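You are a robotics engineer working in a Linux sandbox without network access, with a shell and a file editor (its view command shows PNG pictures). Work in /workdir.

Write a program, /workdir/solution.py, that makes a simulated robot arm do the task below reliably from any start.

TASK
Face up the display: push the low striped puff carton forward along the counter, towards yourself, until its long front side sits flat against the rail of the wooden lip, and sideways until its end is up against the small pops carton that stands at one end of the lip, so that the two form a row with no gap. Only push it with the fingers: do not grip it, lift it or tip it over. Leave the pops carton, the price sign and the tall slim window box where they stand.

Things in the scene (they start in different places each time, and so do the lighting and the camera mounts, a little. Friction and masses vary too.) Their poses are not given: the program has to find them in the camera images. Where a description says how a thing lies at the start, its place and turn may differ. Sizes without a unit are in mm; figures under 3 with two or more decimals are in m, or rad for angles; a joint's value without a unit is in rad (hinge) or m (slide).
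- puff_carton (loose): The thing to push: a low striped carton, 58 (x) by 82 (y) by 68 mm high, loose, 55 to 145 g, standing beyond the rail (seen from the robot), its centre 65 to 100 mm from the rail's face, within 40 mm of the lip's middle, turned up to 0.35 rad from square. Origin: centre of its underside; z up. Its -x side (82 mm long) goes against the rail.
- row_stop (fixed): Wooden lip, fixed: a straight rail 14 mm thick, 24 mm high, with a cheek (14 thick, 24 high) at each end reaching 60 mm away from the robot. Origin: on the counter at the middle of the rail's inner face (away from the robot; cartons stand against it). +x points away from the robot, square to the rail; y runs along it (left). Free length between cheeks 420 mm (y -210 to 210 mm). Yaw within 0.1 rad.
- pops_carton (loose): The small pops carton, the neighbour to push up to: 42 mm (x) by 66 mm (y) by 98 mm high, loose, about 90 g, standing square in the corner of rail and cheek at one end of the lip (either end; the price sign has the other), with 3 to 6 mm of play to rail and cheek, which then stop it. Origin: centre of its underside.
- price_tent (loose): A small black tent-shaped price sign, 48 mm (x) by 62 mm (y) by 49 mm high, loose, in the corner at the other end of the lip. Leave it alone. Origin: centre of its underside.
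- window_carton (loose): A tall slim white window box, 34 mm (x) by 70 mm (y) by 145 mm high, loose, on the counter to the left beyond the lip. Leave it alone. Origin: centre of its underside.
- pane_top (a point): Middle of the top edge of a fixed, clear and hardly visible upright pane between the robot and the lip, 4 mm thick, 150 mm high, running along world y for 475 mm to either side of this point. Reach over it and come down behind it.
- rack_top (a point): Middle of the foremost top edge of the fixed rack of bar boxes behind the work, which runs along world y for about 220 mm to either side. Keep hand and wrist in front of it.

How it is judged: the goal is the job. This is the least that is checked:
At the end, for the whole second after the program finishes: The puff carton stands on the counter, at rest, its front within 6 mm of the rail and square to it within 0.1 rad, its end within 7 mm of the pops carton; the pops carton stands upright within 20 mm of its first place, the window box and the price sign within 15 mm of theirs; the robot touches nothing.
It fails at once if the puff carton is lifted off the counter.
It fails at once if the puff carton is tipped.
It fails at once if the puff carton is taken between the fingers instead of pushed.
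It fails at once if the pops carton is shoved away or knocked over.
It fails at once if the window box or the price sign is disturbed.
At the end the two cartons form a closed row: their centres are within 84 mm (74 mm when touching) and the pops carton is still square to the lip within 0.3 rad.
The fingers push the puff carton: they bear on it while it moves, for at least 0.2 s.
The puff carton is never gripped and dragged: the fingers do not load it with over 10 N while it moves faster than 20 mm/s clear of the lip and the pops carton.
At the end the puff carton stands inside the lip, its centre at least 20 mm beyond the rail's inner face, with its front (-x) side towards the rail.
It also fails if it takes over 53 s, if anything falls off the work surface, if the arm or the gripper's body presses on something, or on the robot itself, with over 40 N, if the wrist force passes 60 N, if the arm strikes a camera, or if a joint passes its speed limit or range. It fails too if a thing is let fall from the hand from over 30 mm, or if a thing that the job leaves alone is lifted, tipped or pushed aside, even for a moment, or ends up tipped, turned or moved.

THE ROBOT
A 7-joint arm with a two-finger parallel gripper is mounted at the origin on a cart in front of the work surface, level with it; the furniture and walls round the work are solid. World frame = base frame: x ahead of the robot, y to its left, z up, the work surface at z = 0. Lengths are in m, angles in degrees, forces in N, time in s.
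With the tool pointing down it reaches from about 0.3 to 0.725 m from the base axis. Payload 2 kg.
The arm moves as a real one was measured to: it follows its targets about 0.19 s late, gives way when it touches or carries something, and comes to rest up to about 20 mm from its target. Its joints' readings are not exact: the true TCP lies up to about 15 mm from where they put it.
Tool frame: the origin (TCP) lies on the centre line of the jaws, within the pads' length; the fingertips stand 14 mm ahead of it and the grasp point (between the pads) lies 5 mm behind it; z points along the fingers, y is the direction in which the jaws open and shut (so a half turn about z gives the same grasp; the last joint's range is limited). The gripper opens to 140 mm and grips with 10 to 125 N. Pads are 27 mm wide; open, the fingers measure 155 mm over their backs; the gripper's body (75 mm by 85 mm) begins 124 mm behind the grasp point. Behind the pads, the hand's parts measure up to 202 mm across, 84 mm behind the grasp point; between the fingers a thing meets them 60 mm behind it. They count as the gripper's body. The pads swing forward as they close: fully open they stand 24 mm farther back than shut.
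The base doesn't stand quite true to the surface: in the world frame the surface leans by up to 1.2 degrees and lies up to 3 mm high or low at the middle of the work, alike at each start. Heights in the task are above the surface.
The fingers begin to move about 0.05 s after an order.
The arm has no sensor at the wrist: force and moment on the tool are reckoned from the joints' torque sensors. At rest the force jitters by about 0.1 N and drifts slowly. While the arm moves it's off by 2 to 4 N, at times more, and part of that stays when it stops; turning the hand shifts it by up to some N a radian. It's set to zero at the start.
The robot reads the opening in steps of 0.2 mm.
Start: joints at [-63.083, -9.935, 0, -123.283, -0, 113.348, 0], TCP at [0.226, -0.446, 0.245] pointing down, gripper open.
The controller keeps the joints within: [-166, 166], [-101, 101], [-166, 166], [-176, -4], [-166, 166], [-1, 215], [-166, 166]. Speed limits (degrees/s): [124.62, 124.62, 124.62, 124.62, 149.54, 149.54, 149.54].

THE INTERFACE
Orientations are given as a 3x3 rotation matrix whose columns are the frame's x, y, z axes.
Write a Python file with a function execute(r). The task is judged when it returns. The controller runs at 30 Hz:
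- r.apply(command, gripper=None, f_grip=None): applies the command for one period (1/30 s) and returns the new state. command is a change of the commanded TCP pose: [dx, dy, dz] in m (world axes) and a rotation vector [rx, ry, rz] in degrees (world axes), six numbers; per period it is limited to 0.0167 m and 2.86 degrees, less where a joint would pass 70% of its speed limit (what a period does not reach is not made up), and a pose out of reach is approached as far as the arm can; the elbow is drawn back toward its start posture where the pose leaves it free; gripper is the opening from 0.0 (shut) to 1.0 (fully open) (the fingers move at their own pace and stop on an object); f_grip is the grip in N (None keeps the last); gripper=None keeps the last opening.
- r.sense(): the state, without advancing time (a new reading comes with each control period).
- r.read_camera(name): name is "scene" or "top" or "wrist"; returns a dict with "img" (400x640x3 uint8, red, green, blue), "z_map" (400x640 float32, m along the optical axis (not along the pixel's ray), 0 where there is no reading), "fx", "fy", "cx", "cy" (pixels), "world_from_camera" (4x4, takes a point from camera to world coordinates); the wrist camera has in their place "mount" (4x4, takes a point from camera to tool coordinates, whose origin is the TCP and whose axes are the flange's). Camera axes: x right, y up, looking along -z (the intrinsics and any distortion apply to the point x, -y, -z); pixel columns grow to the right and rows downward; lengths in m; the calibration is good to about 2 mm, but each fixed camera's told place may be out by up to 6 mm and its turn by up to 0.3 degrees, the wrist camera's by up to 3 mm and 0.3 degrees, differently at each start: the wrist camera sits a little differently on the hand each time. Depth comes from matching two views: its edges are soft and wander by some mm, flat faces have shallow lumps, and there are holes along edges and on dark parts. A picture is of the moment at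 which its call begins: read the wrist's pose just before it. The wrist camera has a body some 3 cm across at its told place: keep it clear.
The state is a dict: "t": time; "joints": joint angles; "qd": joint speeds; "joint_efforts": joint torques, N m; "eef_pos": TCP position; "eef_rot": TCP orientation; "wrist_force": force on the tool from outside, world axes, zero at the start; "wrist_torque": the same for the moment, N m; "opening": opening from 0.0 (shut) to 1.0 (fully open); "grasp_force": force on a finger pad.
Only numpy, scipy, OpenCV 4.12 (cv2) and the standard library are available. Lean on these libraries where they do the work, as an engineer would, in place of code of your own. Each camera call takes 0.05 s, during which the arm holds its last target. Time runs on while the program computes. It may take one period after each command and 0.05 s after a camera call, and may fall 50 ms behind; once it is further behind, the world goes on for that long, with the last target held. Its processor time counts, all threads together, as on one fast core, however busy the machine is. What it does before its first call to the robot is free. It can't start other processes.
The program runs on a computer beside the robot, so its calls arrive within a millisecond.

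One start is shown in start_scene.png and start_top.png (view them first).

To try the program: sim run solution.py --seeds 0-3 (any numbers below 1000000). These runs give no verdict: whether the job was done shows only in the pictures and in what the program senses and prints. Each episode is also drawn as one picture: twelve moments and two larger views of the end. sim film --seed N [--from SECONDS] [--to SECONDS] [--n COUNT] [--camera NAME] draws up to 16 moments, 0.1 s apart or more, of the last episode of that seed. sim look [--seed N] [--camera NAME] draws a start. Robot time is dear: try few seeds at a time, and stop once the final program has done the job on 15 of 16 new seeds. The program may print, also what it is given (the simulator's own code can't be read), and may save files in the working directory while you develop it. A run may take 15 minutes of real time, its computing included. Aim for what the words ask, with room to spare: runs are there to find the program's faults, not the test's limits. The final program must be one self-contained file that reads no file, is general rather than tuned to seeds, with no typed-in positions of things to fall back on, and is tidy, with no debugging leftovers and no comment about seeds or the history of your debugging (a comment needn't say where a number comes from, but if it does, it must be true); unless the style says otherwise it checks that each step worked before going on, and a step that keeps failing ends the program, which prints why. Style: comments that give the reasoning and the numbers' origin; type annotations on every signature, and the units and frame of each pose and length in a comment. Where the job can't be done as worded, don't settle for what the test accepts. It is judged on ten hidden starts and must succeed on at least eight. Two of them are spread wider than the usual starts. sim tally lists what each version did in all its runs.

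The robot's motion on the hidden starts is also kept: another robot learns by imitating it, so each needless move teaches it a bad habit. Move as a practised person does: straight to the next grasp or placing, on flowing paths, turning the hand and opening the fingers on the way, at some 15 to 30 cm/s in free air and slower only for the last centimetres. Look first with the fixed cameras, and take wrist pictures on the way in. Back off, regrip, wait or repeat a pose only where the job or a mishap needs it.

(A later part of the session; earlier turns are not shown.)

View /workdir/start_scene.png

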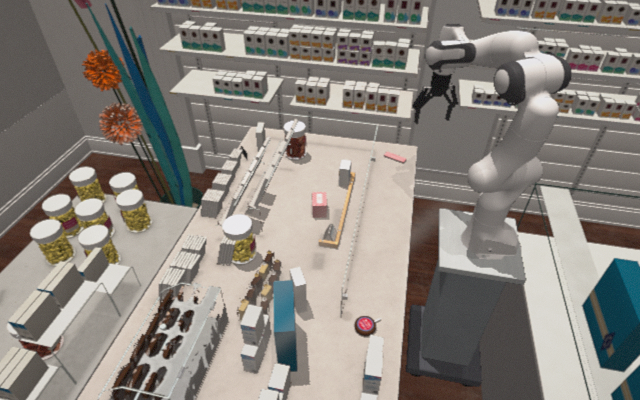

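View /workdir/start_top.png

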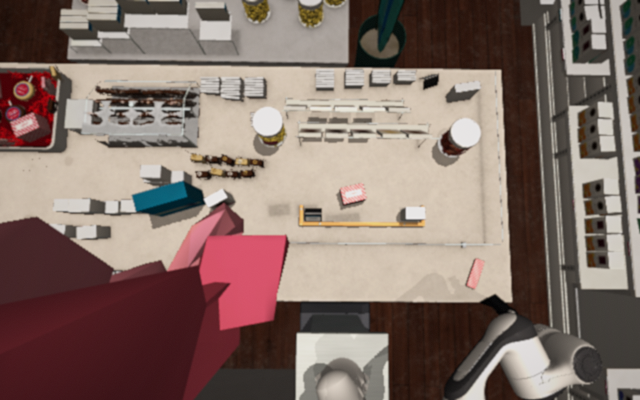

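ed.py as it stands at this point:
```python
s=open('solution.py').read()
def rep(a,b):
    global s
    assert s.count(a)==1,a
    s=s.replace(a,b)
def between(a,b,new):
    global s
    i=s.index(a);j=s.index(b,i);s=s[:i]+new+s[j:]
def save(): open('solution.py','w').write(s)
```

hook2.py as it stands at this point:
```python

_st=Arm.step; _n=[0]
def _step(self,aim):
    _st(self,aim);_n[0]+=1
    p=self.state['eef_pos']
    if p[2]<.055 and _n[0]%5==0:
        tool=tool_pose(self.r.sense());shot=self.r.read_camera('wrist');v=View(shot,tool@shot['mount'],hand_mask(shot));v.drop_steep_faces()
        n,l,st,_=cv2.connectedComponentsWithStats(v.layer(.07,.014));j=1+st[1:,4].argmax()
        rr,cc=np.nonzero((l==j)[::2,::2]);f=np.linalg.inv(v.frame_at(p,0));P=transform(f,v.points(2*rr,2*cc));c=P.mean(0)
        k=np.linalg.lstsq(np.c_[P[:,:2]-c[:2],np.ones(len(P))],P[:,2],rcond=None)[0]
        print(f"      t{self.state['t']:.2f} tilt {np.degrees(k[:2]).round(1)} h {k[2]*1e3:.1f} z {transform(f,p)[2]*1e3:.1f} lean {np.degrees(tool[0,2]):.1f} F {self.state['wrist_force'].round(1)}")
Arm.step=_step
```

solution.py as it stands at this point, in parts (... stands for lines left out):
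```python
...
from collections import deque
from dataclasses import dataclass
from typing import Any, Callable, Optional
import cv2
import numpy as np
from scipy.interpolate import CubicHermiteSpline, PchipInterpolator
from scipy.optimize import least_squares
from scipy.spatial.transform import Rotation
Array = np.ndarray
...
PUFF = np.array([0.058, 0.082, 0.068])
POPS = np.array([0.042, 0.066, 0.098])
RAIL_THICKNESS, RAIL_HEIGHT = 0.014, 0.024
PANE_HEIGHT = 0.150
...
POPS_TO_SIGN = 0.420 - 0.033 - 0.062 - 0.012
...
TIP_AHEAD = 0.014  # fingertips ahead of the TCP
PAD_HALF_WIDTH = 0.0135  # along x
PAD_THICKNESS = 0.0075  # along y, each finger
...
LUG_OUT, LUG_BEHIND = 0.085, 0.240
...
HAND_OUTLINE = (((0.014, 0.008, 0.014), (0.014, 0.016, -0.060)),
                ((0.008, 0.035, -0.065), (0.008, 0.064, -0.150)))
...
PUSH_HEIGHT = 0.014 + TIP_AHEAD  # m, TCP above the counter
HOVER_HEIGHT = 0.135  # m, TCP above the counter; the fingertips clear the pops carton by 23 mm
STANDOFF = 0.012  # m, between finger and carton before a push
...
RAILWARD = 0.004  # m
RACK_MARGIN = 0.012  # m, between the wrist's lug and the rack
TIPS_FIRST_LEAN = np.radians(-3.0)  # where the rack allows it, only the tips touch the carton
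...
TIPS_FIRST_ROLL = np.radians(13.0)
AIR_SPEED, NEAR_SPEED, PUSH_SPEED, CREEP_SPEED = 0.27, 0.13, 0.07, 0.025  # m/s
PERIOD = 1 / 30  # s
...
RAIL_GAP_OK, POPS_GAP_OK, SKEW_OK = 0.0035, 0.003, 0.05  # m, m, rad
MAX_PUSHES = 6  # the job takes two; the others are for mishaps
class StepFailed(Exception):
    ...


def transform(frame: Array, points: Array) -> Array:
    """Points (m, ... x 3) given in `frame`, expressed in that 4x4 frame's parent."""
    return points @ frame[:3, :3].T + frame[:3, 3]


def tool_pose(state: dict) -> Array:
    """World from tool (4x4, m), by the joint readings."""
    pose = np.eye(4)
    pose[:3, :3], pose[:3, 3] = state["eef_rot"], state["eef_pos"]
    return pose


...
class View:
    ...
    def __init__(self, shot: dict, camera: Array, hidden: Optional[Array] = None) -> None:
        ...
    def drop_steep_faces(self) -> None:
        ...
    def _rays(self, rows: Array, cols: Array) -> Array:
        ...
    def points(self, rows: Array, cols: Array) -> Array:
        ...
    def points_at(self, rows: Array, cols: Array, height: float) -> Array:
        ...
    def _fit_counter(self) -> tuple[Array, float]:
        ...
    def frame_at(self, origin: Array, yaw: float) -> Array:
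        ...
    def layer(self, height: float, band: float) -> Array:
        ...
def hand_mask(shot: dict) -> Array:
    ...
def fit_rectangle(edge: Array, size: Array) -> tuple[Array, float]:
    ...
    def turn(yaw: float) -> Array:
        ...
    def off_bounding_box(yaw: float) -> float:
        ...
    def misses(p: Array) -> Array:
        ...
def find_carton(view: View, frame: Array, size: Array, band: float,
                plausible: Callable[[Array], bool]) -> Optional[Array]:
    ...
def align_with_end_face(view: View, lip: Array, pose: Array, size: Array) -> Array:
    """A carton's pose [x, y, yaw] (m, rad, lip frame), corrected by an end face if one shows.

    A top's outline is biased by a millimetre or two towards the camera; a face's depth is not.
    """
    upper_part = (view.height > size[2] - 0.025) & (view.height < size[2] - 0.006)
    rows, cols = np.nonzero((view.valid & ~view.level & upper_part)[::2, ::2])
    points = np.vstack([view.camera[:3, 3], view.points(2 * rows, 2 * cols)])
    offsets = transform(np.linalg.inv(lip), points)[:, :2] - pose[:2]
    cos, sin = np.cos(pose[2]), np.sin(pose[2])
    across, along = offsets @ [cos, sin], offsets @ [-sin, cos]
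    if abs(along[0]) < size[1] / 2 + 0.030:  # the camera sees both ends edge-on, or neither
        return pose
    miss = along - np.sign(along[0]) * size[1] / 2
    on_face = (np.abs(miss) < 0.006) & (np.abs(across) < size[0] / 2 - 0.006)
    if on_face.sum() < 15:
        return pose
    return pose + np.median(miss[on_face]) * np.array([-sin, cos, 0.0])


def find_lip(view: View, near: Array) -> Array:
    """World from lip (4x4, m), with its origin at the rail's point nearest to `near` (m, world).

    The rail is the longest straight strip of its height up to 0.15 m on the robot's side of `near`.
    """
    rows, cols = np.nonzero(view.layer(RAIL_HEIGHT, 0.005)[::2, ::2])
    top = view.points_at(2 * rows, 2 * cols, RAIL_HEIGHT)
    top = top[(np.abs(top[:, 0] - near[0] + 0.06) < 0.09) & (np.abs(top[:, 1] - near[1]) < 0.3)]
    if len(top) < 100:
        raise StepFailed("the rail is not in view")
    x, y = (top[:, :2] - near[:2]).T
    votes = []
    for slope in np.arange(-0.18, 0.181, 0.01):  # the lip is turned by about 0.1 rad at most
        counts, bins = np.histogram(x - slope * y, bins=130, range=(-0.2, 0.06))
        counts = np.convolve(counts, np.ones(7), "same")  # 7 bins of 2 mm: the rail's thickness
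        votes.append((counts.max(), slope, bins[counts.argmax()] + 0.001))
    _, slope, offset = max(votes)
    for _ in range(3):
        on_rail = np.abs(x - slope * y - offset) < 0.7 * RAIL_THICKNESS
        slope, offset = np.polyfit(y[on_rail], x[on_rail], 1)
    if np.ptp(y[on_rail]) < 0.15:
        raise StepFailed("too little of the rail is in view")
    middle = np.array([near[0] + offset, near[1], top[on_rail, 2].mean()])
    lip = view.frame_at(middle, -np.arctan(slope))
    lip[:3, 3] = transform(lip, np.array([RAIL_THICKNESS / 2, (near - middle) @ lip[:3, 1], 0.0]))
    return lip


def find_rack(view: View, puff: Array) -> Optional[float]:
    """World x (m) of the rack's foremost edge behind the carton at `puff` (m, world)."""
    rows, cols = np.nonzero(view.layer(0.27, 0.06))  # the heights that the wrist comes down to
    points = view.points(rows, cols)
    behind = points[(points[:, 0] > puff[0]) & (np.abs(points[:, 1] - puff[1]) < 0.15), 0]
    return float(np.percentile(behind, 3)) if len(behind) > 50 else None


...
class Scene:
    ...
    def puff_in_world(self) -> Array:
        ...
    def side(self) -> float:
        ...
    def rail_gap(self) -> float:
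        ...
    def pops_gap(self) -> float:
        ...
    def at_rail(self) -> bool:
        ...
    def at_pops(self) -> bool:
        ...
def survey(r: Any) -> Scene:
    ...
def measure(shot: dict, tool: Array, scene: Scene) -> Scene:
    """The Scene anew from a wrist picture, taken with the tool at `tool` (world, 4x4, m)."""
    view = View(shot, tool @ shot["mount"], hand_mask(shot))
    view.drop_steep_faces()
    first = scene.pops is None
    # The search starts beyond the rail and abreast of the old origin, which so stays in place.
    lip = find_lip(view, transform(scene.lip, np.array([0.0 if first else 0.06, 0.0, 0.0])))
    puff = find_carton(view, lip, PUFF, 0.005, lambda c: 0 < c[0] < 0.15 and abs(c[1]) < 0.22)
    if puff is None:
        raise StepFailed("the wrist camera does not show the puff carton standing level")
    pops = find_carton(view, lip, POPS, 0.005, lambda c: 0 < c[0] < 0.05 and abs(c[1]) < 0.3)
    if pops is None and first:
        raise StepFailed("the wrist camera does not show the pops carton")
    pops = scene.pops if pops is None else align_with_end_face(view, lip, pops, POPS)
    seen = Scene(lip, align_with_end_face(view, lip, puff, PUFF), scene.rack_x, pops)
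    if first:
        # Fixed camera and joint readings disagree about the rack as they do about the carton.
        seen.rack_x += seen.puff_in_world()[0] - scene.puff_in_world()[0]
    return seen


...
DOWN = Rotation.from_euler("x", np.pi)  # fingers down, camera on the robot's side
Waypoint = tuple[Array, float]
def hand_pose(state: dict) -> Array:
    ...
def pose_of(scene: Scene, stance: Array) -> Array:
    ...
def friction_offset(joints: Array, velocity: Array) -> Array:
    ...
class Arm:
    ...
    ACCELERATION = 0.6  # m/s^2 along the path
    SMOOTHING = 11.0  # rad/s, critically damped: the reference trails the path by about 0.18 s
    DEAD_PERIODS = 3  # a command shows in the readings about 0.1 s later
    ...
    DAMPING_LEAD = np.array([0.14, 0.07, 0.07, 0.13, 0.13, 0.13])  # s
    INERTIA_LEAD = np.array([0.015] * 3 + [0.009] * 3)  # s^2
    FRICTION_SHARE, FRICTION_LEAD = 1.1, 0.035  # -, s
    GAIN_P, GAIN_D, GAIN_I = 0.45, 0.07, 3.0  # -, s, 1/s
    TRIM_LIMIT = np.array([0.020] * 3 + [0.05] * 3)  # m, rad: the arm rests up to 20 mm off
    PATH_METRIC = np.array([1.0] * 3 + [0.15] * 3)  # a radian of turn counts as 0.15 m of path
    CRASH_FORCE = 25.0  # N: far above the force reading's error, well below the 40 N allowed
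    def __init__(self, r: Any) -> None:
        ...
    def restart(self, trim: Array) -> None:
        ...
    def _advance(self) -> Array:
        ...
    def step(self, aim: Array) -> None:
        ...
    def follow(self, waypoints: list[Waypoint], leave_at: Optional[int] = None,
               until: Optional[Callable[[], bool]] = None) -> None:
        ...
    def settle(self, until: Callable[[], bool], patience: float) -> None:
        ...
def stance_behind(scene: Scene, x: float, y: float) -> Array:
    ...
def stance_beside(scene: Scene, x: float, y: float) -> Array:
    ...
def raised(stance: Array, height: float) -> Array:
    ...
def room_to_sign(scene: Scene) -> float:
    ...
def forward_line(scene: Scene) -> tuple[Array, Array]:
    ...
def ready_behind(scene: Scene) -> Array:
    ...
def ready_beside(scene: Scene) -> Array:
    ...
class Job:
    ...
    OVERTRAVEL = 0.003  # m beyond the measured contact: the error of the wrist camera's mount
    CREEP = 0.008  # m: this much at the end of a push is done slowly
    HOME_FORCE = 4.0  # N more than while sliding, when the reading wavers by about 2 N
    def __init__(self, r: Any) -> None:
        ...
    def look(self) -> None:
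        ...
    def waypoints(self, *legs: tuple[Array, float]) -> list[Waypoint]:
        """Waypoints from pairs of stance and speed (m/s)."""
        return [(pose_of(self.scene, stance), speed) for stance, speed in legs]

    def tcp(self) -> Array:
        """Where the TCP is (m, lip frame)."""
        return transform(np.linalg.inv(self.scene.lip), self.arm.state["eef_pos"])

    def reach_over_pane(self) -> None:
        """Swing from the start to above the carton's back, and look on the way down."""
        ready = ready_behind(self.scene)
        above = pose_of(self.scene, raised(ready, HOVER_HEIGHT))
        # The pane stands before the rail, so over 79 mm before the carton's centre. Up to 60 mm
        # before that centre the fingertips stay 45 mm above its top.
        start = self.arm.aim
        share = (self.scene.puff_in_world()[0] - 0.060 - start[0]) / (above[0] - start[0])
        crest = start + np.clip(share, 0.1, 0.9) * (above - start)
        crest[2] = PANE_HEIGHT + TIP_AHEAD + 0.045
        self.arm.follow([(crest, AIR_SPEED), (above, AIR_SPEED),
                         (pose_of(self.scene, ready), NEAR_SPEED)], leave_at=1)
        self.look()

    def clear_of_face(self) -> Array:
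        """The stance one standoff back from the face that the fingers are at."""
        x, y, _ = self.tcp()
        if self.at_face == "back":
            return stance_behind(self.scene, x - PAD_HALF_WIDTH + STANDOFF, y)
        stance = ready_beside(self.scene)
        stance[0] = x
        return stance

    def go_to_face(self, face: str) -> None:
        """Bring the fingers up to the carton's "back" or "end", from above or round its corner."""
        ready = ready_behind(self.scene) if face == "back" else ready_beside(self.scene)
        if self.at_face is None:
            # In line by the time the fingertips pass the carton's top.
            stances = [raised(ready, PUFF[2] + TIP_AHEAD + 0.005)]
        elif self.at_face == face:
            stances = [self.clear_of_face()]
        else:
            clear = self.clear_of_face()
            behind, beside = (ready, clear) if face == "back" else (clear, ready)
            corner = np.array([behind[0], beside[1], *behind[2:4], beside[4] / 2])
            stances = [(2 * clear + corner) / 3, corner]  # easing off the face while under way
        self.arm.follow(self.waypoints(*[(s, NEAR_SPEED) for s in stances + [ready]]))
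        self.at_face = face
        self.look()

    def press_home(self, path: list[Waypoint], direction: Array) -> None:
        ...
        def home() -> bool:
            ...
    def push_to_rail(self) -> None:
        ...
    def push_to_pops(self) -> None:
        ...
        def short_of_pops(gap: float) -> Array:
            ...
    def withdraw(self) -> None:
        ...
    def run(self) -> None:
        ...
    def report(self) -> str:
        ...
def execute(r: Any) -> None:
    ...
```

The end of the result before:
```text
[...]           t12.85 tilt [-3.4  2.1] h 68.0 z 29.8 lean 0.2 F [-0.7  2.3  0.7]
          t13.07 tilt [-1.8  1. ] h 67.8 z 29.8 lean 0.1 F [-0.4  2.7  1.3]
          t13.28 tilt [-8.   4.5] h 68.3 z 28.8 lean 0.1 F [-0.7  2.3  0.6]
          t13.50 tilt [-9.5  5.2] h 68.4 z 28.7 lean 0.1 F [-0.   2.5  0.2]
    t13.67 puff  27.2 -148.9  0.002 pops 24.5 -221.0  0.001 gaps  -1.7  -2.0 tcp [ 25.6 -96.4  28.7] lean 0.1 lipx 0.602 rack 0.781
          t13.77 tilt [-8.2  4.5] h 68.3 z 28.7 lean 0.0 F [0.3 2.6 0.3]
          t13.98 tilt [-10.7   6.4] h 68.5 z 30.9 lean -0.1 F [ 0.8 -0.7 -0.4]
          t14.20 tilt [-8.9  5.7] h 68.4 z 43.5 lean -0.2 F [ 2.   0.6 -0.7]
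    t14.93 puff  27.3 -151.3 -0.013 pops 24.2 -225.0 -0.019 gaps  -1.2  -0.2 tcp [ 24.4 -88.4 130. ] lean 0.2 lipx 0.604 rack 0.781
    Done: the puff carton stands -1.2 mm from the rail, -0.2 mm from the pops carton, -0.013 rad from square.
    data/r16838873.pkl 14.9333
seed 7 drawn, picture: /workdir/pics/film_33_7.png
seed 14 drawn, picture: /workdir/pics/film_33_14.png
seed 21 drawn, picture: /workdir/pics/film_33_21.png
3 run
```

```bash
cd /workdir; python3 - <<'E'
from ed import *
between("def find_lip","def find_rack",'''def find_lip(view: View, old: Array, nearest: float, farthest: float) -> Optional[Array]:
    """World from lip (4x4, m), its origin abreast of that of the frame `old`; None if not in view.

    The rail is the longest straight strip of its height that crosses the x axis of `old` between
    `nearest` and `farthest` (m).
    """
    rows, cols = np.nonzero(view.layer(RAIL_HEIGHT, 0.005)[::2, ::2])
    x, y, _ = transform(np.linalg.inv(old), view.points_at(2 * rows, 2 * cols, RAIL_HEIGHT)).T
    bins = np.arange(nearest, farthest, 0.002)
    votes = []
    for slope in np.arange(-0.18, 0.181, 0.01):  # the lip is turned by about 0.1 rad at most
        counts = np.bincount(np.digitize(x - slope * y, bins), minlength=len(bins) + 1)[1:-1]
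        counts = np.convolve(counts, np.ones(7), "same")  # 7 bins of 2 mm: the rail's thickness
        votes.append((counts.max(), slope, bins[counts.argmax()] + 0.001))
    _, slope, offset = max(votes)
    for _ in range(3):
        on_rail = np.abs(x - slope * y - offset) < 0.7 * RAIL_THICKNESS
        if len(np.unique(np.round(y[on_rail] / 0.01))) < 18:  # under 18 cm of it show
            return None
        slope, offset = np.polyfit(y[on_rail], x[on_rail], 1)
    if rows[on_rail].min() <= 1:  # cut by the picture's edge, which would shift its middle
        return None
    inner_face = transform(old, np.array([offset + RAIL_THICKNESS / 2, 0.0, 0.0]))
    return view.frame_at(inner_face, yaw_of(old) - np.arctan(slope))


''')
rep("def tool_pose",'''def yaw_of(frame: Array) -> float:
    """Heading (rad) of a 4x4 frame's x axis in its parent."""
    return float(np.arctan2(frame[1, 0], frame[0, 0]))


def tool_pose''')
between("    # The search starts beyond","    puff = find_carton(view, lip",'''    # At first the old frame lies under the carton, some 65 to 100 mm beyond the rail.
    lip = find_lip(view, scene.lip, *((-0.170, -0.030) if first else (-0.027, 0.015)))
    if lip is None:
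        if first:
            raise StepFailed("the wrist camera does not show the rail")
        # A leaning hand looks past the rail, but the rail is fixed.
        lip = view.frame_at(scene.lip[:3, 3], yaw_of(scene.lip))
''')
between("    def reach_over_pane","    def clear_of_face",'''    def reach_over_pane(self) -> None:
        """Swing from the start to above the carton, and look while passing over it."""
        # The pane stands before the rail, so over 79 mm before the carton's centre. Up to 60 mm
        # before that centre the fingertips stay 45 mm above its top. The hand is by then nearly
        # in line and still upright, so that the camera takes in the whole lip.
        start_y = self.tcp()[1]
        crest = np.array([-0.060, 0.07 * start_y, PANE_HEIGHT + TIP_AHEAD + 0.045, 0.0, 0.0])
        ready = ready_behind(self.scene)
        self.arm.follow(self.waypoints((crest, AIR_SPEED), (raised(ready, HOVER_HEIGHT), AIR_SPEED),
                                       (ready, NEAR_SPEED)),
                        leave_at=1, until=lambda: self.tcp()[0] > -0.015)
        self.look()

''')
rep("""            stances = [raised(ready, PUFF[2] + TIP_AHEAD + 0.005)]""","""            stances = [raised(ready, PUFF[2] + TIP_AHEAD + 0.025)]""")
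rep("# In line by the time the fingertips pass the carton's top.","# In line 25 mm above the carton's top, as the hand will cut this corner a little.")
save()
s=open('hook2.py').read()
s=s.replace("        k=np.linalg.lstsq(np.c_[P[:,:2]-c[:2],np.ones(len(P))],P[:,2],rcond=None)[0]\n","""        A=np.c_[P[:,:2]-c[:2],np.ones(len(P))];m=np.ones(len(P),bool)
        for _ in range(4):
            k=np.linalg.lstsq(A[m],P[m,2],rcond=None)[0];e=abs(A@k-P[:,2]);m=e<3*np.median(e)
""").replace("np.nonzero((l==j)[::2,::2])","np.nonzero(((l==j)&v.level&(cv2.erode((l==j).astype(np.uint8),np.ones((7,7)))>0))[::2,::2])").replace("p[2]<.055 and _n[0]%5==0","p[2]<.055 and _n[0]%5==0 and self.state['t']<8")
open('hook2.py','w').write(s)
E
cat solution.py hook.py hook2.py > dev2.py; sim run dev2.py --seeds 14,21,23
```

```text
seed 14: ran (13.35 s)
  peaks (forces smoothed over 0.04 s; joint_speed as a share of its limit): {'wrist_N': 1.67, 'joint_speed': 0.43}
  printed:
    t 3.03 puff  85.7  -26.1  0.150 pops 25.6  144.6 -0.004 gaps  62.8  96.7 tcp [ 71.  -31.7 191.4] lean 5.8 lipx 0.616 rack 0.780
    t 4.28 puff  85.9  -16.6  0.161 pops 25.6  144.6 -0.004 gaps  63.5  87.2 tcp [154.1 -26.   54.6] lean 20.0 lipx 0.616 rack 0.780
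          t4.32 tilt [-0.1 -0.1] h 68.1 z 45.3 lean 20.7 F [1.5 0.6 1. ]
          t4.53 tilt [ 0. -0.] h 68.1 z 36.3 lean 20.4 F [ 1.6 -0.5  1.5]
          t4.75 tilt [-0.1 -0. ] h 68.1 z 33.3 lean 18.9 F [ 1.9  0.7 -0.2]
          t4.97 tilt [-0. -0.] h 68.1 z 32.1 lean 17.2 F [ 3.   1.4 -0.5]
          t5.18 tilt [0.1 0.1] h 68.1 z 32.2 lean 15.2 F [ 3.1  0.6 -0.9]
          t5.40 tilt [-0.  -0.1] h 68.1 z 31.8 lean 13.2 F [ 2.7 -1.2 -2.4]
          t5.62 tilt [-0.1 -0. ] h 68.1 z 31.0 lean 11.0 F [ 2.4  0.3 -3.4]
          t5.83 tilt [-0.  0.] h 68.1 z 30.2 lean 8.9 F [ 3.2 -0.5 -1.2]
          t6.05 tilt [-0.1 -0.1] h 68.1 z 29.5 lean 6.6 F [ 3.7 -0.7  0.6]
          t6.27 tilt [-0.1 -0. ] h 68.1 z 29.5 lean 4.8 F [ 2.2  2.1 -0.3]
          t6.48 tilt [-0.1 -0. ] h 68.1 z 29.3 lean 3.7 F [ 1.3  1.1 -0.5]
          t6.70 tilt [ 0.1 -0. ] h 68.1 z 29.0 lean 2.7 F [ 2.   2.1 -0.4]
          t6.92 tilt [0.2 0. ] h 68.1 z 29.2 lean 2.4 F [ 2.   1.6 -0.9]
    t 7.15 puff  28.4  -18.2 -0.004 pops 25.6  144.6 -0.004 gaps  -0.5  88.8 tcp [ 71.2 -22.7  29. ] lean 1.4 lipx 0.617 rack 0.780
          t7.18 tilt [-0. -0.] h 68.1 z 29.0 lean 2.3 F [ 1.9  1.2 -0.5]
          t7.40 tilt [-0.1  0. ] h 68.1 z 29.3 lean 3.0 F [-0.9  1.  -0.7]
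          t7.62 tilt [-0.1 -0.1] h 68.1 z 30.1 lean 4.8 F [-1.8  2.3 -1.8]
          t7.83 tilt [-0.1  0. ] h 68.1 z 30.9 lean 5.1 F [-0.7  2.1 -0.6]
    t 8.53 puff  28.3  -18.9 -0.009 pops 25.6  144.6 -0.004 gaps  -0.3  89.5 tcp [ 55.2 -84.7  31.4] lean 2.5 lipx 0.614 rack 0.780
    t 9.98 puff  27.6   48.0 -0.011 pops 25.0  150.9  0.004 gaps  -0.9  28.9 tcp [25.4 -2.8 26.4] lean -0.1 lipx 0.615 rack 0.780
    t10.93 puff  27.8   81.0 -0.003 pops 25.0  152.7  0.006 gaps  -1.1  -2.4 tcp [23.9 27.4 25.6] lean -0.3 lipx 0.615 rack 0.780
    t12.05 puff  28.0   75.0  0.005 pops 25.0  149.0 -0.015 gaps  -0.8  -0.0 tcp [ 23.2  18.4 132.1] lean 0.1 lipx 0.615 rack 0.780
    Done: the puff carton stands -0.8 mm from the rail, -0.0 mm from the pops carton, 0.005 rad from square.
    data/r16941661.pkl 12.05
seed 21: ran (13.39 s, 0.06 s of it while the program computed)
  peaks (forces smoothed over 0.04 s; joint_speed as a share of its limit): {'wrist_N': 2.38, 'joint_speed': 0.38}
  printed:
    t 3.07 puff  85.2  -12.9 -0.265 pops 25.1 -224.7  0.006 gaps  66.9 137.8 tcp [ 75.4 -22.1 191.8] lean 4.3 lipx 0.604 rack 0.781
    t 4.28 puff  84.3   -5.3 -0.261 pops 25.1 -224.7  0.006 gaps  65.9 145.4 tcp [154.3  -5.4  56.7] lean 16.8 lipx 0.604 rack 0.781
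          t4.48 tilt [-0.  0.] h 67.8 z 36.9 lean 17.4 F [ 1.7 -0.4  1.4]
          t4.70 tilt [-0. -0.] h 67.7 z 33.6 lean 16.2 F [0.1 2.2 0.9]
          t4.92 tilt [-0.2  0.1] h 67.8 z 31.3 lean 14.6 F [3.1 3.2 0.4]
          t5.13 tilt [-0.  0.] h 67.7 z 30.5 lean 12.4 F [3.6 1.7 0.8]
          t5.35 tilt [-0.1  0. ] h 67.8 z 29.7 lean 10.3 F [2.4 1.4 0.8]
          t5.57 tilt [-0. -0.] h 67.7 z 28.8 lean 8.0 F [2.8 2.9 1. ]
          t5.78 tilt [-0. -0.] h 67.7 z 28.6 lean 5.8 F [ 2.4  1.9 -0.5]
          t6.00 tilt [-0.1  0. ] h 67.7 z 29.2 lean 3.3 F [1.9 0.9 0.4]
          t6.22 tilt [-0.1  0. ] h 67.8 z 29.7 lean 1.1 F [0.3 0.6 0.2]
          t6.43 tilt [-0.1 -0.1] h 67.7 z 29.3 lean -0.1 F [ 0.4  0.3 -0.5]
          t6.65 tilt [-0.   0.1] h 67.7 z 29.1 lean -1.1 F [ 0.8  0.  -1.6]
          t6.87 tilt [0. 0.] h 67.7 z 29.0 lean -1.2 F [ 1.2  0.6 -0.2]
    t 7.07 puff  28.3  -24.8  0.001 pops 25.1 -224.7  0.006 gaps  -0.7 125.9 tcp [72.8 -8.9 29. ] lean -2.1 lipx 0.603 rack 0.781
          t7.13 tilt [0.1 0. ] h 67.7 z 28.9 lean -1.2 F [1.7 0.  1.5]
          t7.35 tilt [-0. -0.] h 67.8 z 28.7 lean -0.2 F [-0.7 -0.2 -0.6]
          t7.57 tilt [0. 0.] h 67.8 z 28.5 lean 1.4 F [ 0.1 -1.5  1.4]
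          t7.78 tilt [0. 0.] h 67.8 z 27.5 lean 1.4 F [1.6 0.6 1.6]
    t 8.35 puff  28.0  -23.2  0.006 pops 25.1 -224.7  0.006 gaps  -0.8 127.5 tcp [54.5 42.4 24.4] lean 0.7 lipx 0.605 rack 0.781
    t10.33 puff  26.8 -127.9  0.009 pops 24.2 -218.3 -0.005 gaps  -1.8  16.4 tcp [ 26.9 -77.9  29.5] lean 0.1 lipx 0.602 rack 0.781
    t10.92 puff  27.1 -146.1  0.009 pops 24.4 -218.2 -0.005 gaps  -1.5  -1.9 tcp [ 25.3 -93.4  28.8] lean 0.0 lipx 0.602 rack 0.781
    t12.03 puff  27.7 -148.8 -0.011 pops 24.3 -222.0 -0.016 gaps  -0.9  -0.8 tcp [ 23.9 -85.2 130.5] lean 0.2 lipx 0.604 rack 0.781
    Done: the puff carton stands -0.9 mm from the rail, -0.8 mm from the pops carton, -0.011 rad from square.
    data/r16941366.pkl 12.0333
seed 23: ran (12.83 s)
  peaks (forces smoothed over 0.04 s; joint_speed as a share of its limit): {'wrist_N': 2.3, 'joint_speed': 0.42}
  printed:
    t 2.87 puff  86.4   -3.9 -0.189 pops 25.7  142.6  0.006 gaps  65.1  72.5 tcp [ 77.1 -16.  185.3] lean 5.7 lipx 0.616 rack 0.783
    t 4.05 puff  85.5    4.5 -0.191 pops 25.7  142.6  0.006 gaps  64.3  64.2 tcp [154.3  -4.2  54.9] lean 18.9 lipx 0.616 rack 0.783
          t4.15 tilt [-0. -0.] h 68.2 z 40.4 lean 19.7 F [-3.9  6.1  2.6]
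          t4.37 tilt [-0.  0.] h 68.2 z 35.0 lean 19.1 F [-3.3  4.7  1.2]
          t4.58 tilt [-0.1 -0. ] h 68.1 z 31.8 lean 17.6 F [-2.2  6.8  1.2]
          t4.80 tilt [-0.1  0.1] h 68.2 z 32.2 lean 15.8 F [-3.1  5.4  0. ]
          t5.02 tilt [-0.   0.1] h 68.2 z 31.6 lean 13.7 F [-3.   5.6  0.8]
          t5.23 tilt [-0.1  0. ] h 68.2 z 30.9 lean 11.5 F [-2.3  4.9  0.9]
          t5.45 tilt [-0.   0.1] h 68.2 z 30.0 lean 9.3 F [-2.8  4.9 -0.5]
          t5.67 tilt [0.1 0. ] h 68.2 z 29.3 lean 7.1 F [-2.9  7.2  0.2]
          t5.88 tilt [ 0.1 -0. ] h 68.1 z 28.8 lean 4.7 F [-2.9  8.2 -0.9]
          t6.10 tilt [ 0. -0.] h 68.3 z 29.6 lean 3.3 F [-3.8  5.   0.1]
          t6.32 tilt [0.  0.1] h 68.1 z 29.3 lean 2.1 F [-2.1  5.4  0. ]
          t6.53 tilt [ 0.3 -0. ] h 68.3 z 29.6 lean 1.4 F [-1.5  3.3  0.4]
          t6.75 tilt [ 0.3 -0. ] h 68.3 z 29.5 lean 1.3 F [-1.1  2.5  1. ]
    t 6.92 puff  28.1    1.9  0.001 pops 25.1  147.3 -0.004 gaps  -0.9  71.4 tcp [70.5  7.4 29.5] lean 0.3 lipx 0.616 rack 0.783
          t7.02 tilt [0.2 0.1] h 68.3 z 29.5 lean 1.3 F [-2.2  3.   0.4]
          t7.23 tilt [ 0.1 -0. ] h 68.2 z 29.5 lean 2.6 F [-4.7  5.2  0.2]
          t7.45 tilt [0. 0.] h 68.2 z 29.9 lean 4.0 F [-4.7  6.2 -0.3]
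          t7.67 tilt [-0.  -0.1] h 68.1 z 30.8 lean 4.4 F [-4.4  7.7  1.8]
          t7.88 tilt [-0.1  0. ] h 68.2 z 31.3 lean 4.8 F [-4.2  7.1  1.8]
    t 8.42 puff  28.2    1.2 -0.005 pops 25.1  147.3 -0.004 gaps  -0.6  72.2 tcp [ 53.4 -64.3  30.8] lean 1.8 lipx 0.613 rack 0.783
    t 9.63 puff  28.0   50.3 -0.003 pops 25.1  147.1 -0.003 gaps  -0.9  22.7 tcp [25.6  0.2 26.9] lean -0.1 lipx 0.614 rack 0.783
    t10.42 puff  28.2   76.4 -0.013 pops 25.1  148.6  0.001 gaps  -0.2  -1.8 tcp [24.2 23.7 26.2] lean -0.2 lipx 0.614 rack 0.783
    t11.53 puff  28.2   70.8  0.019 pops 25.2  145.1 -0.004 gaps  -0.0   0.3 tcp [ 23.3  14.5 132. ] lean 0.1 lipx 0.614 rack 0.783
    Done: the puff carton stands -0.0 mm from the rail, 0.3 mm from the pops carton, 0.019 rad from square.
    data/r16943220.pkl 11.5333
seed 14 drawn, picture: /workdir/pics/film_36_14.png
seed 21 drawn, picture: /workdir/pics/film_36_21.png
seed 23 drawn, picture: /workdir/pics/film_36_23.png
3 run
```

```bash
cd /workdir; python3 - <<'E'
from ed import *
rep("""    upper_part = (view.height > size[2] - 0.025) & (view.height < size[2] - 0.006)
    rows, cols = np.nonzero((view.valid & ~view.level & upper_part)[::2, ::2])""","""    above_rail = (view.height > RAIL_HEIGHT + 0.006) & (view.height < size[2] - 0.006)
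    rows, cols = np.nonzero((view.valid & ~view.level & above_rail)[::2, ::2])""")
rep("(np.abs(miss) < 0.006) &","(np.abs(miss) < 0.015) &")
rep("if on_face.sum() < 15:","if on_face.sum() < 30:")
rep("    pops = scene.pops if pops is None else align_with_end_face(view, lip, pops, POPS)\n","    # From low down the pops carton's top is often out of the picture while its end is not.\n    pops = align_with_end_face(view, lip, scene.pops if pops is None else pops, POPS)\n")
save()
E
cat solution.py hook.py > dev.py; sim run dev.py --seeds 9,12,13,20,25,4; python3 pl.py
```

View /workdir/pics/a.png

View /workdir/pics/film_36_14.png

```text
seed 9: ran (12.67 s)
  peaks (forces smoothed over 0.04 s; joint_speed as a share of its limit): {'wrist_N': 3.71, 'joint_speed': 0.33}
  printed:
    t 2.93 puff  88.2  -19.2  0.274 pops 25.1 -226.1 -0.001 gaps  70.2 132.9 tcp [ 85.1 -27.2 190.2] lean 4.8 lipx 0.587 rack 0.779
    t 4.08 puff  89.2  -11.9  0.297 pops 25.1 -219.6 -0.001 gaps  72.2 133.7 tcp [153.6 -15.4  53. ] lean 13.7 lipx 0.587 rack 0.779
    t 6.20 puff  28.2  -17.9  0.003 pops 25.1 -221.4 -0.001 gaps  -0.7 129.5 tcp [ 72.  -24.2  28.7] lean -2.4 lipx 0.587 rack 0.779
    t 7.42 puff  28.4  -15.9  0.005 pops 25.1 -219.3 -0.001 gaps  -0.4 129.4 tcp [53.5 46.7 24.7] lean -1.2 lipx 0.590 rack 0.779
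    t 9.40 puff  27.5 -121.6 -0.002 pops 24.6 -219.1 -0.002 gaps  -1.4  23.5 tcp [ 28.2 -72.1  29.4] lean 0.0 lipx 0.587 rack 0.779
    t10.25 puff  27.5 -148.0  0.005 pops 24.6 -219.4 -0.003 gaps  -1.3  -2.6 tcp [ 27.2 -95.2  29.3] lean 0.2 lipx 0.587 rack 0.779
    t11.37 puff  27.9 -149.4 -0.018 pops 24.5 -223.3  0.001 gaps  -0.3  -0.1 tcp [ 26.  -86.5 130.7] lean 0.1 lipx 0.587 rack 0.779
    Done: the puff carton stands -0.3 mm from the rail, -0.1 mm from the pops carton, -0.018 rad from square.
    data/r16997248.pkl 11.3667
seed 12: ran (12.13 s)
  peaks (forces smoothed over 0.04 s; joint_speed as a share of its limit): {'wrist_N': 3.36, 'joint_speed': 0.36}
  printed:
    t 2.70 puff  75.7  -15.5 -0.266 pops 25.5  180.0 -0.008 gaps  57.5 121.5 tcp [ 59.5 -17.9 188.6] lean 4.2 lipx 0.607 rack 0.778
    t 3.92 puff  76.2   -7.5 -0.259 pops 25.5  187.7 -0.008 gaps  57.7 121.2 tcp [142.9 -16.1  54.1] lean 15.3 lipx 0.607 rack 0.778
    t 5.93 puff  28.0   -7.9  0.001 pops 25.5  185.3 -0.008 gaps  -0.9 119.2 tcp [72.2 -2.2 29.1] lean -0.8 lipx 0.608 rack 0.778
    t 7.18 puff  28.0   -8.5 -0.003 pops 25.5  184.9 -0.008 gaps  -0.8 119.4 tcp [ 56.4 -75.2  30.7] lean 1.6 lipx 0.605 rack 0.778
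    t 9.07 puff  27.4   87.9 -0.002 pops 25.0  186.2  0.005 gaps  -1.5  24.3 tcp [24.6 38.4 25.3] lean -0.2 lipx 0.606 rack 0.778
    t 9.72 puff  27.1  115.7 -0.001 pops 24.7  186.7  0.008 gaps  -1.9  -3.0 tcp [22.6 62.9 25.2] lean -0.4 lipx 0.606 rack 0.778
    t10.83 puff  27.7  110.4  0.018 pops 24.7  183.2 -0.007 gaps  -0.5  -1.2 tcp [ 22.1  54.  131.8] lean 0.2 lipx 0.606 rack 0.778
    Done: the puff carton stands -0.5 mm from the rail, -1.2 mm from the pops carton, 0.018 rad from square.
    data/r16991869.pkl 10.8333
seed 13: ran (11.65 s, 0.08 s of it while the program computed)
  peaks (forces smoothed over 0.04 s; joint_speed as a share of its limit): {'wrist_N': 2.44, 'joint_speed': 0.48}
  printed:
    t 3.10 puff  65.9   -8.4 -0.343 pops 25.1  129.9  0.007 gaps  50.7  64.3 tcp [ 52.1 -22.2 201.9] lean -0.3 lipx 0.554 rack 0.779
    t 4.32 puff  66.4   -4.3 -0.347 pops 25.6  133.9 -0.007 gaps  51.3  64.1 tcp [125.3 -10.7  48.7] lean -1.1 lipx 0.554 rack 0.779
    t 5.83 puff  28.2  -10.0 -0.000 pops 25.1  135.3 -0.001 gaps  -0.8  71.4 tcp [72.   2.8 27.6] lean -2.7 lipx 0.553 rack 0.779
    t 7.08 puff  27.8  -11.0 -0.001 pops 25.1  134.5 -0.001 gaps  -1.2  71.5 tcp [ 60.6 -74.1  28.3] lean -1.0 lipx 0.550 rack 0.779
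    t 8.27 puff  27.2   35.4 -0.007 pops 24.5  136.3  0.001 gaps  -1.5  26.9 tcp [ 26.1 -15.5  27.5] lean -0.0 lipx 0.550 rack 0.779
    t 9.18 puff  27.1   67.2  0.001 pops 24.4  138.4  0.004 gaps  -1.8  -2.9 tcp [21.5 12.7 27.2] lean -0.3 lipx 0.550 rack 0.779
    t10.27 puff  27.6   62.5  0.004 pops 24.5  135.4 -0.001 gaps  -1.3  -1.0 tcp [ 20.6   5.4 130.6] lean 0.1 lipx 0.551 rack 0.779
    Done: the puff carton stands -1.3 mm from the rail, -1.0 mm from the pops carton, 0.004 rad from square.
    data/r16994122.pkl 10.2667
seed 20: ran (10.8 s, 0.07 s of it while the program computed)
  peaks (forces smoothed over 0.04 s; joint_speed as a share of its limit): {'wrist_N': 2.5, 'joint_speed': 0.47}
  printed:
    t 2.43 puff  77.5   -9.9  0.345 pops 25.1 -148.9 -0.003 gaps  62.4  64.9 tcp [ 64.2 -15.7 190.3] lean -1.2 lipx 0.510 rack 0.780
    t 3.55 puff  77.9   -5.2  0.338 pops 25.3 -144.5 -0.005 gaps  62.5  65.3 tcp [134.4 -11.3  48. ] lean -3.1 lipx 0.513 rack 0.780
    t 5.20 puff  28.1   -3.9 -0.012 pops 24.9 -142.6 -0.002 gaps  -0.4  64.7 tcp [ 71.6 -14.6  28.7] lean -2.8 lipx 0.511 rack 0.780
    t 6.45 puff  28.0   -1.3 -0.003 pops 24.9 -139.8 -0.002 gaps  -0.9  64.5 tcp [51.5 58.6 24. ] lean -1.5 lipx 0.514 rack 0.780
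    t 7.50 puff  27.2  -40.7  0.004 pops 24.6 -139.1  0.005 gaps  -1.7  24.4 tcp [27.6  9.5 27.9] lean -0.0 lipx 0.512 rack 0.780
    t 8.32 puff  27.0  -68.3  0.005 pops 24.4 -139.6 -0.004 gaps  -1.8  -2.7 tcp [ 25.8 -14.9  28.8] lean -0.1 lipx 0.512 rack 0.780
    t 9.43 puff  27.4  -69.5 -0.000 pops 24.5 -143.9  0.005 gaps  -1.6   0.4 tcp [ 24.   -6.9 130.4] lean 0.2 lipx 0.513 rack 0.780
    Done: the puff carton stands -1.6 mm from the rail, 0.4 mm from the pops carton, -0.000 rad from square.
    data/r16991413.pkl 9.4333
seed 25: ran (10.5 s)
  peaks (forces smoothed over 0.04 s; joint_speed as a share of its limit): {'wrist_N': 2.31, 'joint_speed': 0.47}
  printed:
    t 2.43 puff  63.1  -14.2  0.200 pops 25.6 -163.3  0.007 gaps  42.3  75.1 tcp [ 47.6 -14.  183.2] lean -0.9 lipx 0.527 rack 0.780
    t 3.52 puff  63.9   -9.9  0.201 pops 25.5 -158.9  0.002 gaps  43.1  75.0 tcp [117.2 -15.8  47.8] lean -3.1 lipx 0.529 rack 0.780
    t 4.90 puff  28.2   -9.8 -0.003 pops 25.0 -157.2 -0.003 gaps  -0.7  73.4 tcp [ 70.9 -16.2  28.7] lean -2.9 lipx 0.529 rack 0.780
    t 6.12 puff  28.1   -7.4  0.004 pops 25.0 -154.5 -0.003 gaps  -0.7  73.2 tcp [51.2 53.1 23.6] lean -1.4 lipx 0.531 rack 0.780
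    t 7.30 puff  27.5  -58.9  0.002 pops 24.2 -154.2 -0.001 gaps  -1.4  21.3 tcp [27.4 -6.5 28.2] lean -0.1 lipx 0.530 rack 0.780
    t 8.12 puff  27.5  -84.6 -0.006 pops 24.1 -156.7 -0.010 gaps  -1.3  -1.9 tcp [ 26.5 -29.5  29.1] lean 0.1 lipx 0.529 rack 0.780
    t 9.20 puff  27.7  -87.8 -0.011 pops 24.3 -161.2  0.007 gaps  -0.8  -0.6 tcp [ 25.6 -22.9 129.5] lean 0.2 lipx 0.529 rack 0.780
    Done: the puff carton stands -0.8 mm from the rail, -0.6 mm from the pops carton, -0.011 rad from square.
    data/r17007556.pkl 9.2
seed 4: ran (12.17 s)
  peaks (forces smoothed over 0.04 s; joint_speed as a share of its limit): {'wrist_N': 2.67, 'joint_speed': 0.44}
  printed:
    t 3.00 puff  84.5   -9.4 -0.244 pops 25.9  174.4 -0.004 gaps  65.4 109.8 tcp [ 68.3 -17.7 189.3] lean -0.3 lipx 0.544 rack 0.780
    t 4.15 puff  84.8   -5.3 -0.225 pops 25.9  178.5 -0.004 gaps  65.0 109.9 tcp [142.4 -11.3  48.4] lean 0.7 lipx 0.544 rack 0.780
    t 5.93 puff  28.5  -10.9 -0.001 pops 25.9  180.2 -0.004 gaps  -0.5 117.1 tcp [72.5 -2.1 28. ] lean -2.7 lipx 0.543 rack 0.780
    t 7.18 puff  27.9  -10.7 -0.002 pops 25.9  180.4 -0.004 gaps  -1.1 117.1 tcp [ 57.3 -76.3  29. ] lean -0.8 lipx 0.540 rack 0.780
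    t 9.03 puff  26.9   83.8 -0.015 pops 24.8  183.0  0.001 gaps  -1.5  25.2 tcp [24.5 33.1 24.8] lean -0.3 lipx 0.541 rack 0.780
    t 9.78 puff  26.5  114.2 -0.007 pops 24.7  184.8 -0.000 gaps  -2.2  -3.4 tcp [21.  59.8 26.3] lean -0.4 lipx 0.542 rack 0.780
    t10.87 puff  27.9  108.2 -0.011 pops 24.9  181.2 -0.003 gaps  -0.6  -1.0 tcp [ 19.8  52.1 130.7] lean 0.1 lipx 0.542 rack 0.780
    Done: the puff carton stands -0.6 mm from the rail, -1.0 mm from the pops carton, -0.011 rad from square.
    data/r17008590.pkl 10.8667
seed 4 drawn, picture: /workdir/pics/film_42_4.png
seed 9 drawn, picture: /workdir/pics/film_42_9.png
seed 12 drawn, picture: /workdir/pics/film_42_12.png
seed 13 drawn, picture: /workdir/pics/film_42_13.png
seed 20 drawn, picture: /workdir/pics/film_42_20.png
seed 25 drawn, picture: /workdir/pics/film_42_25.png
6 run
```

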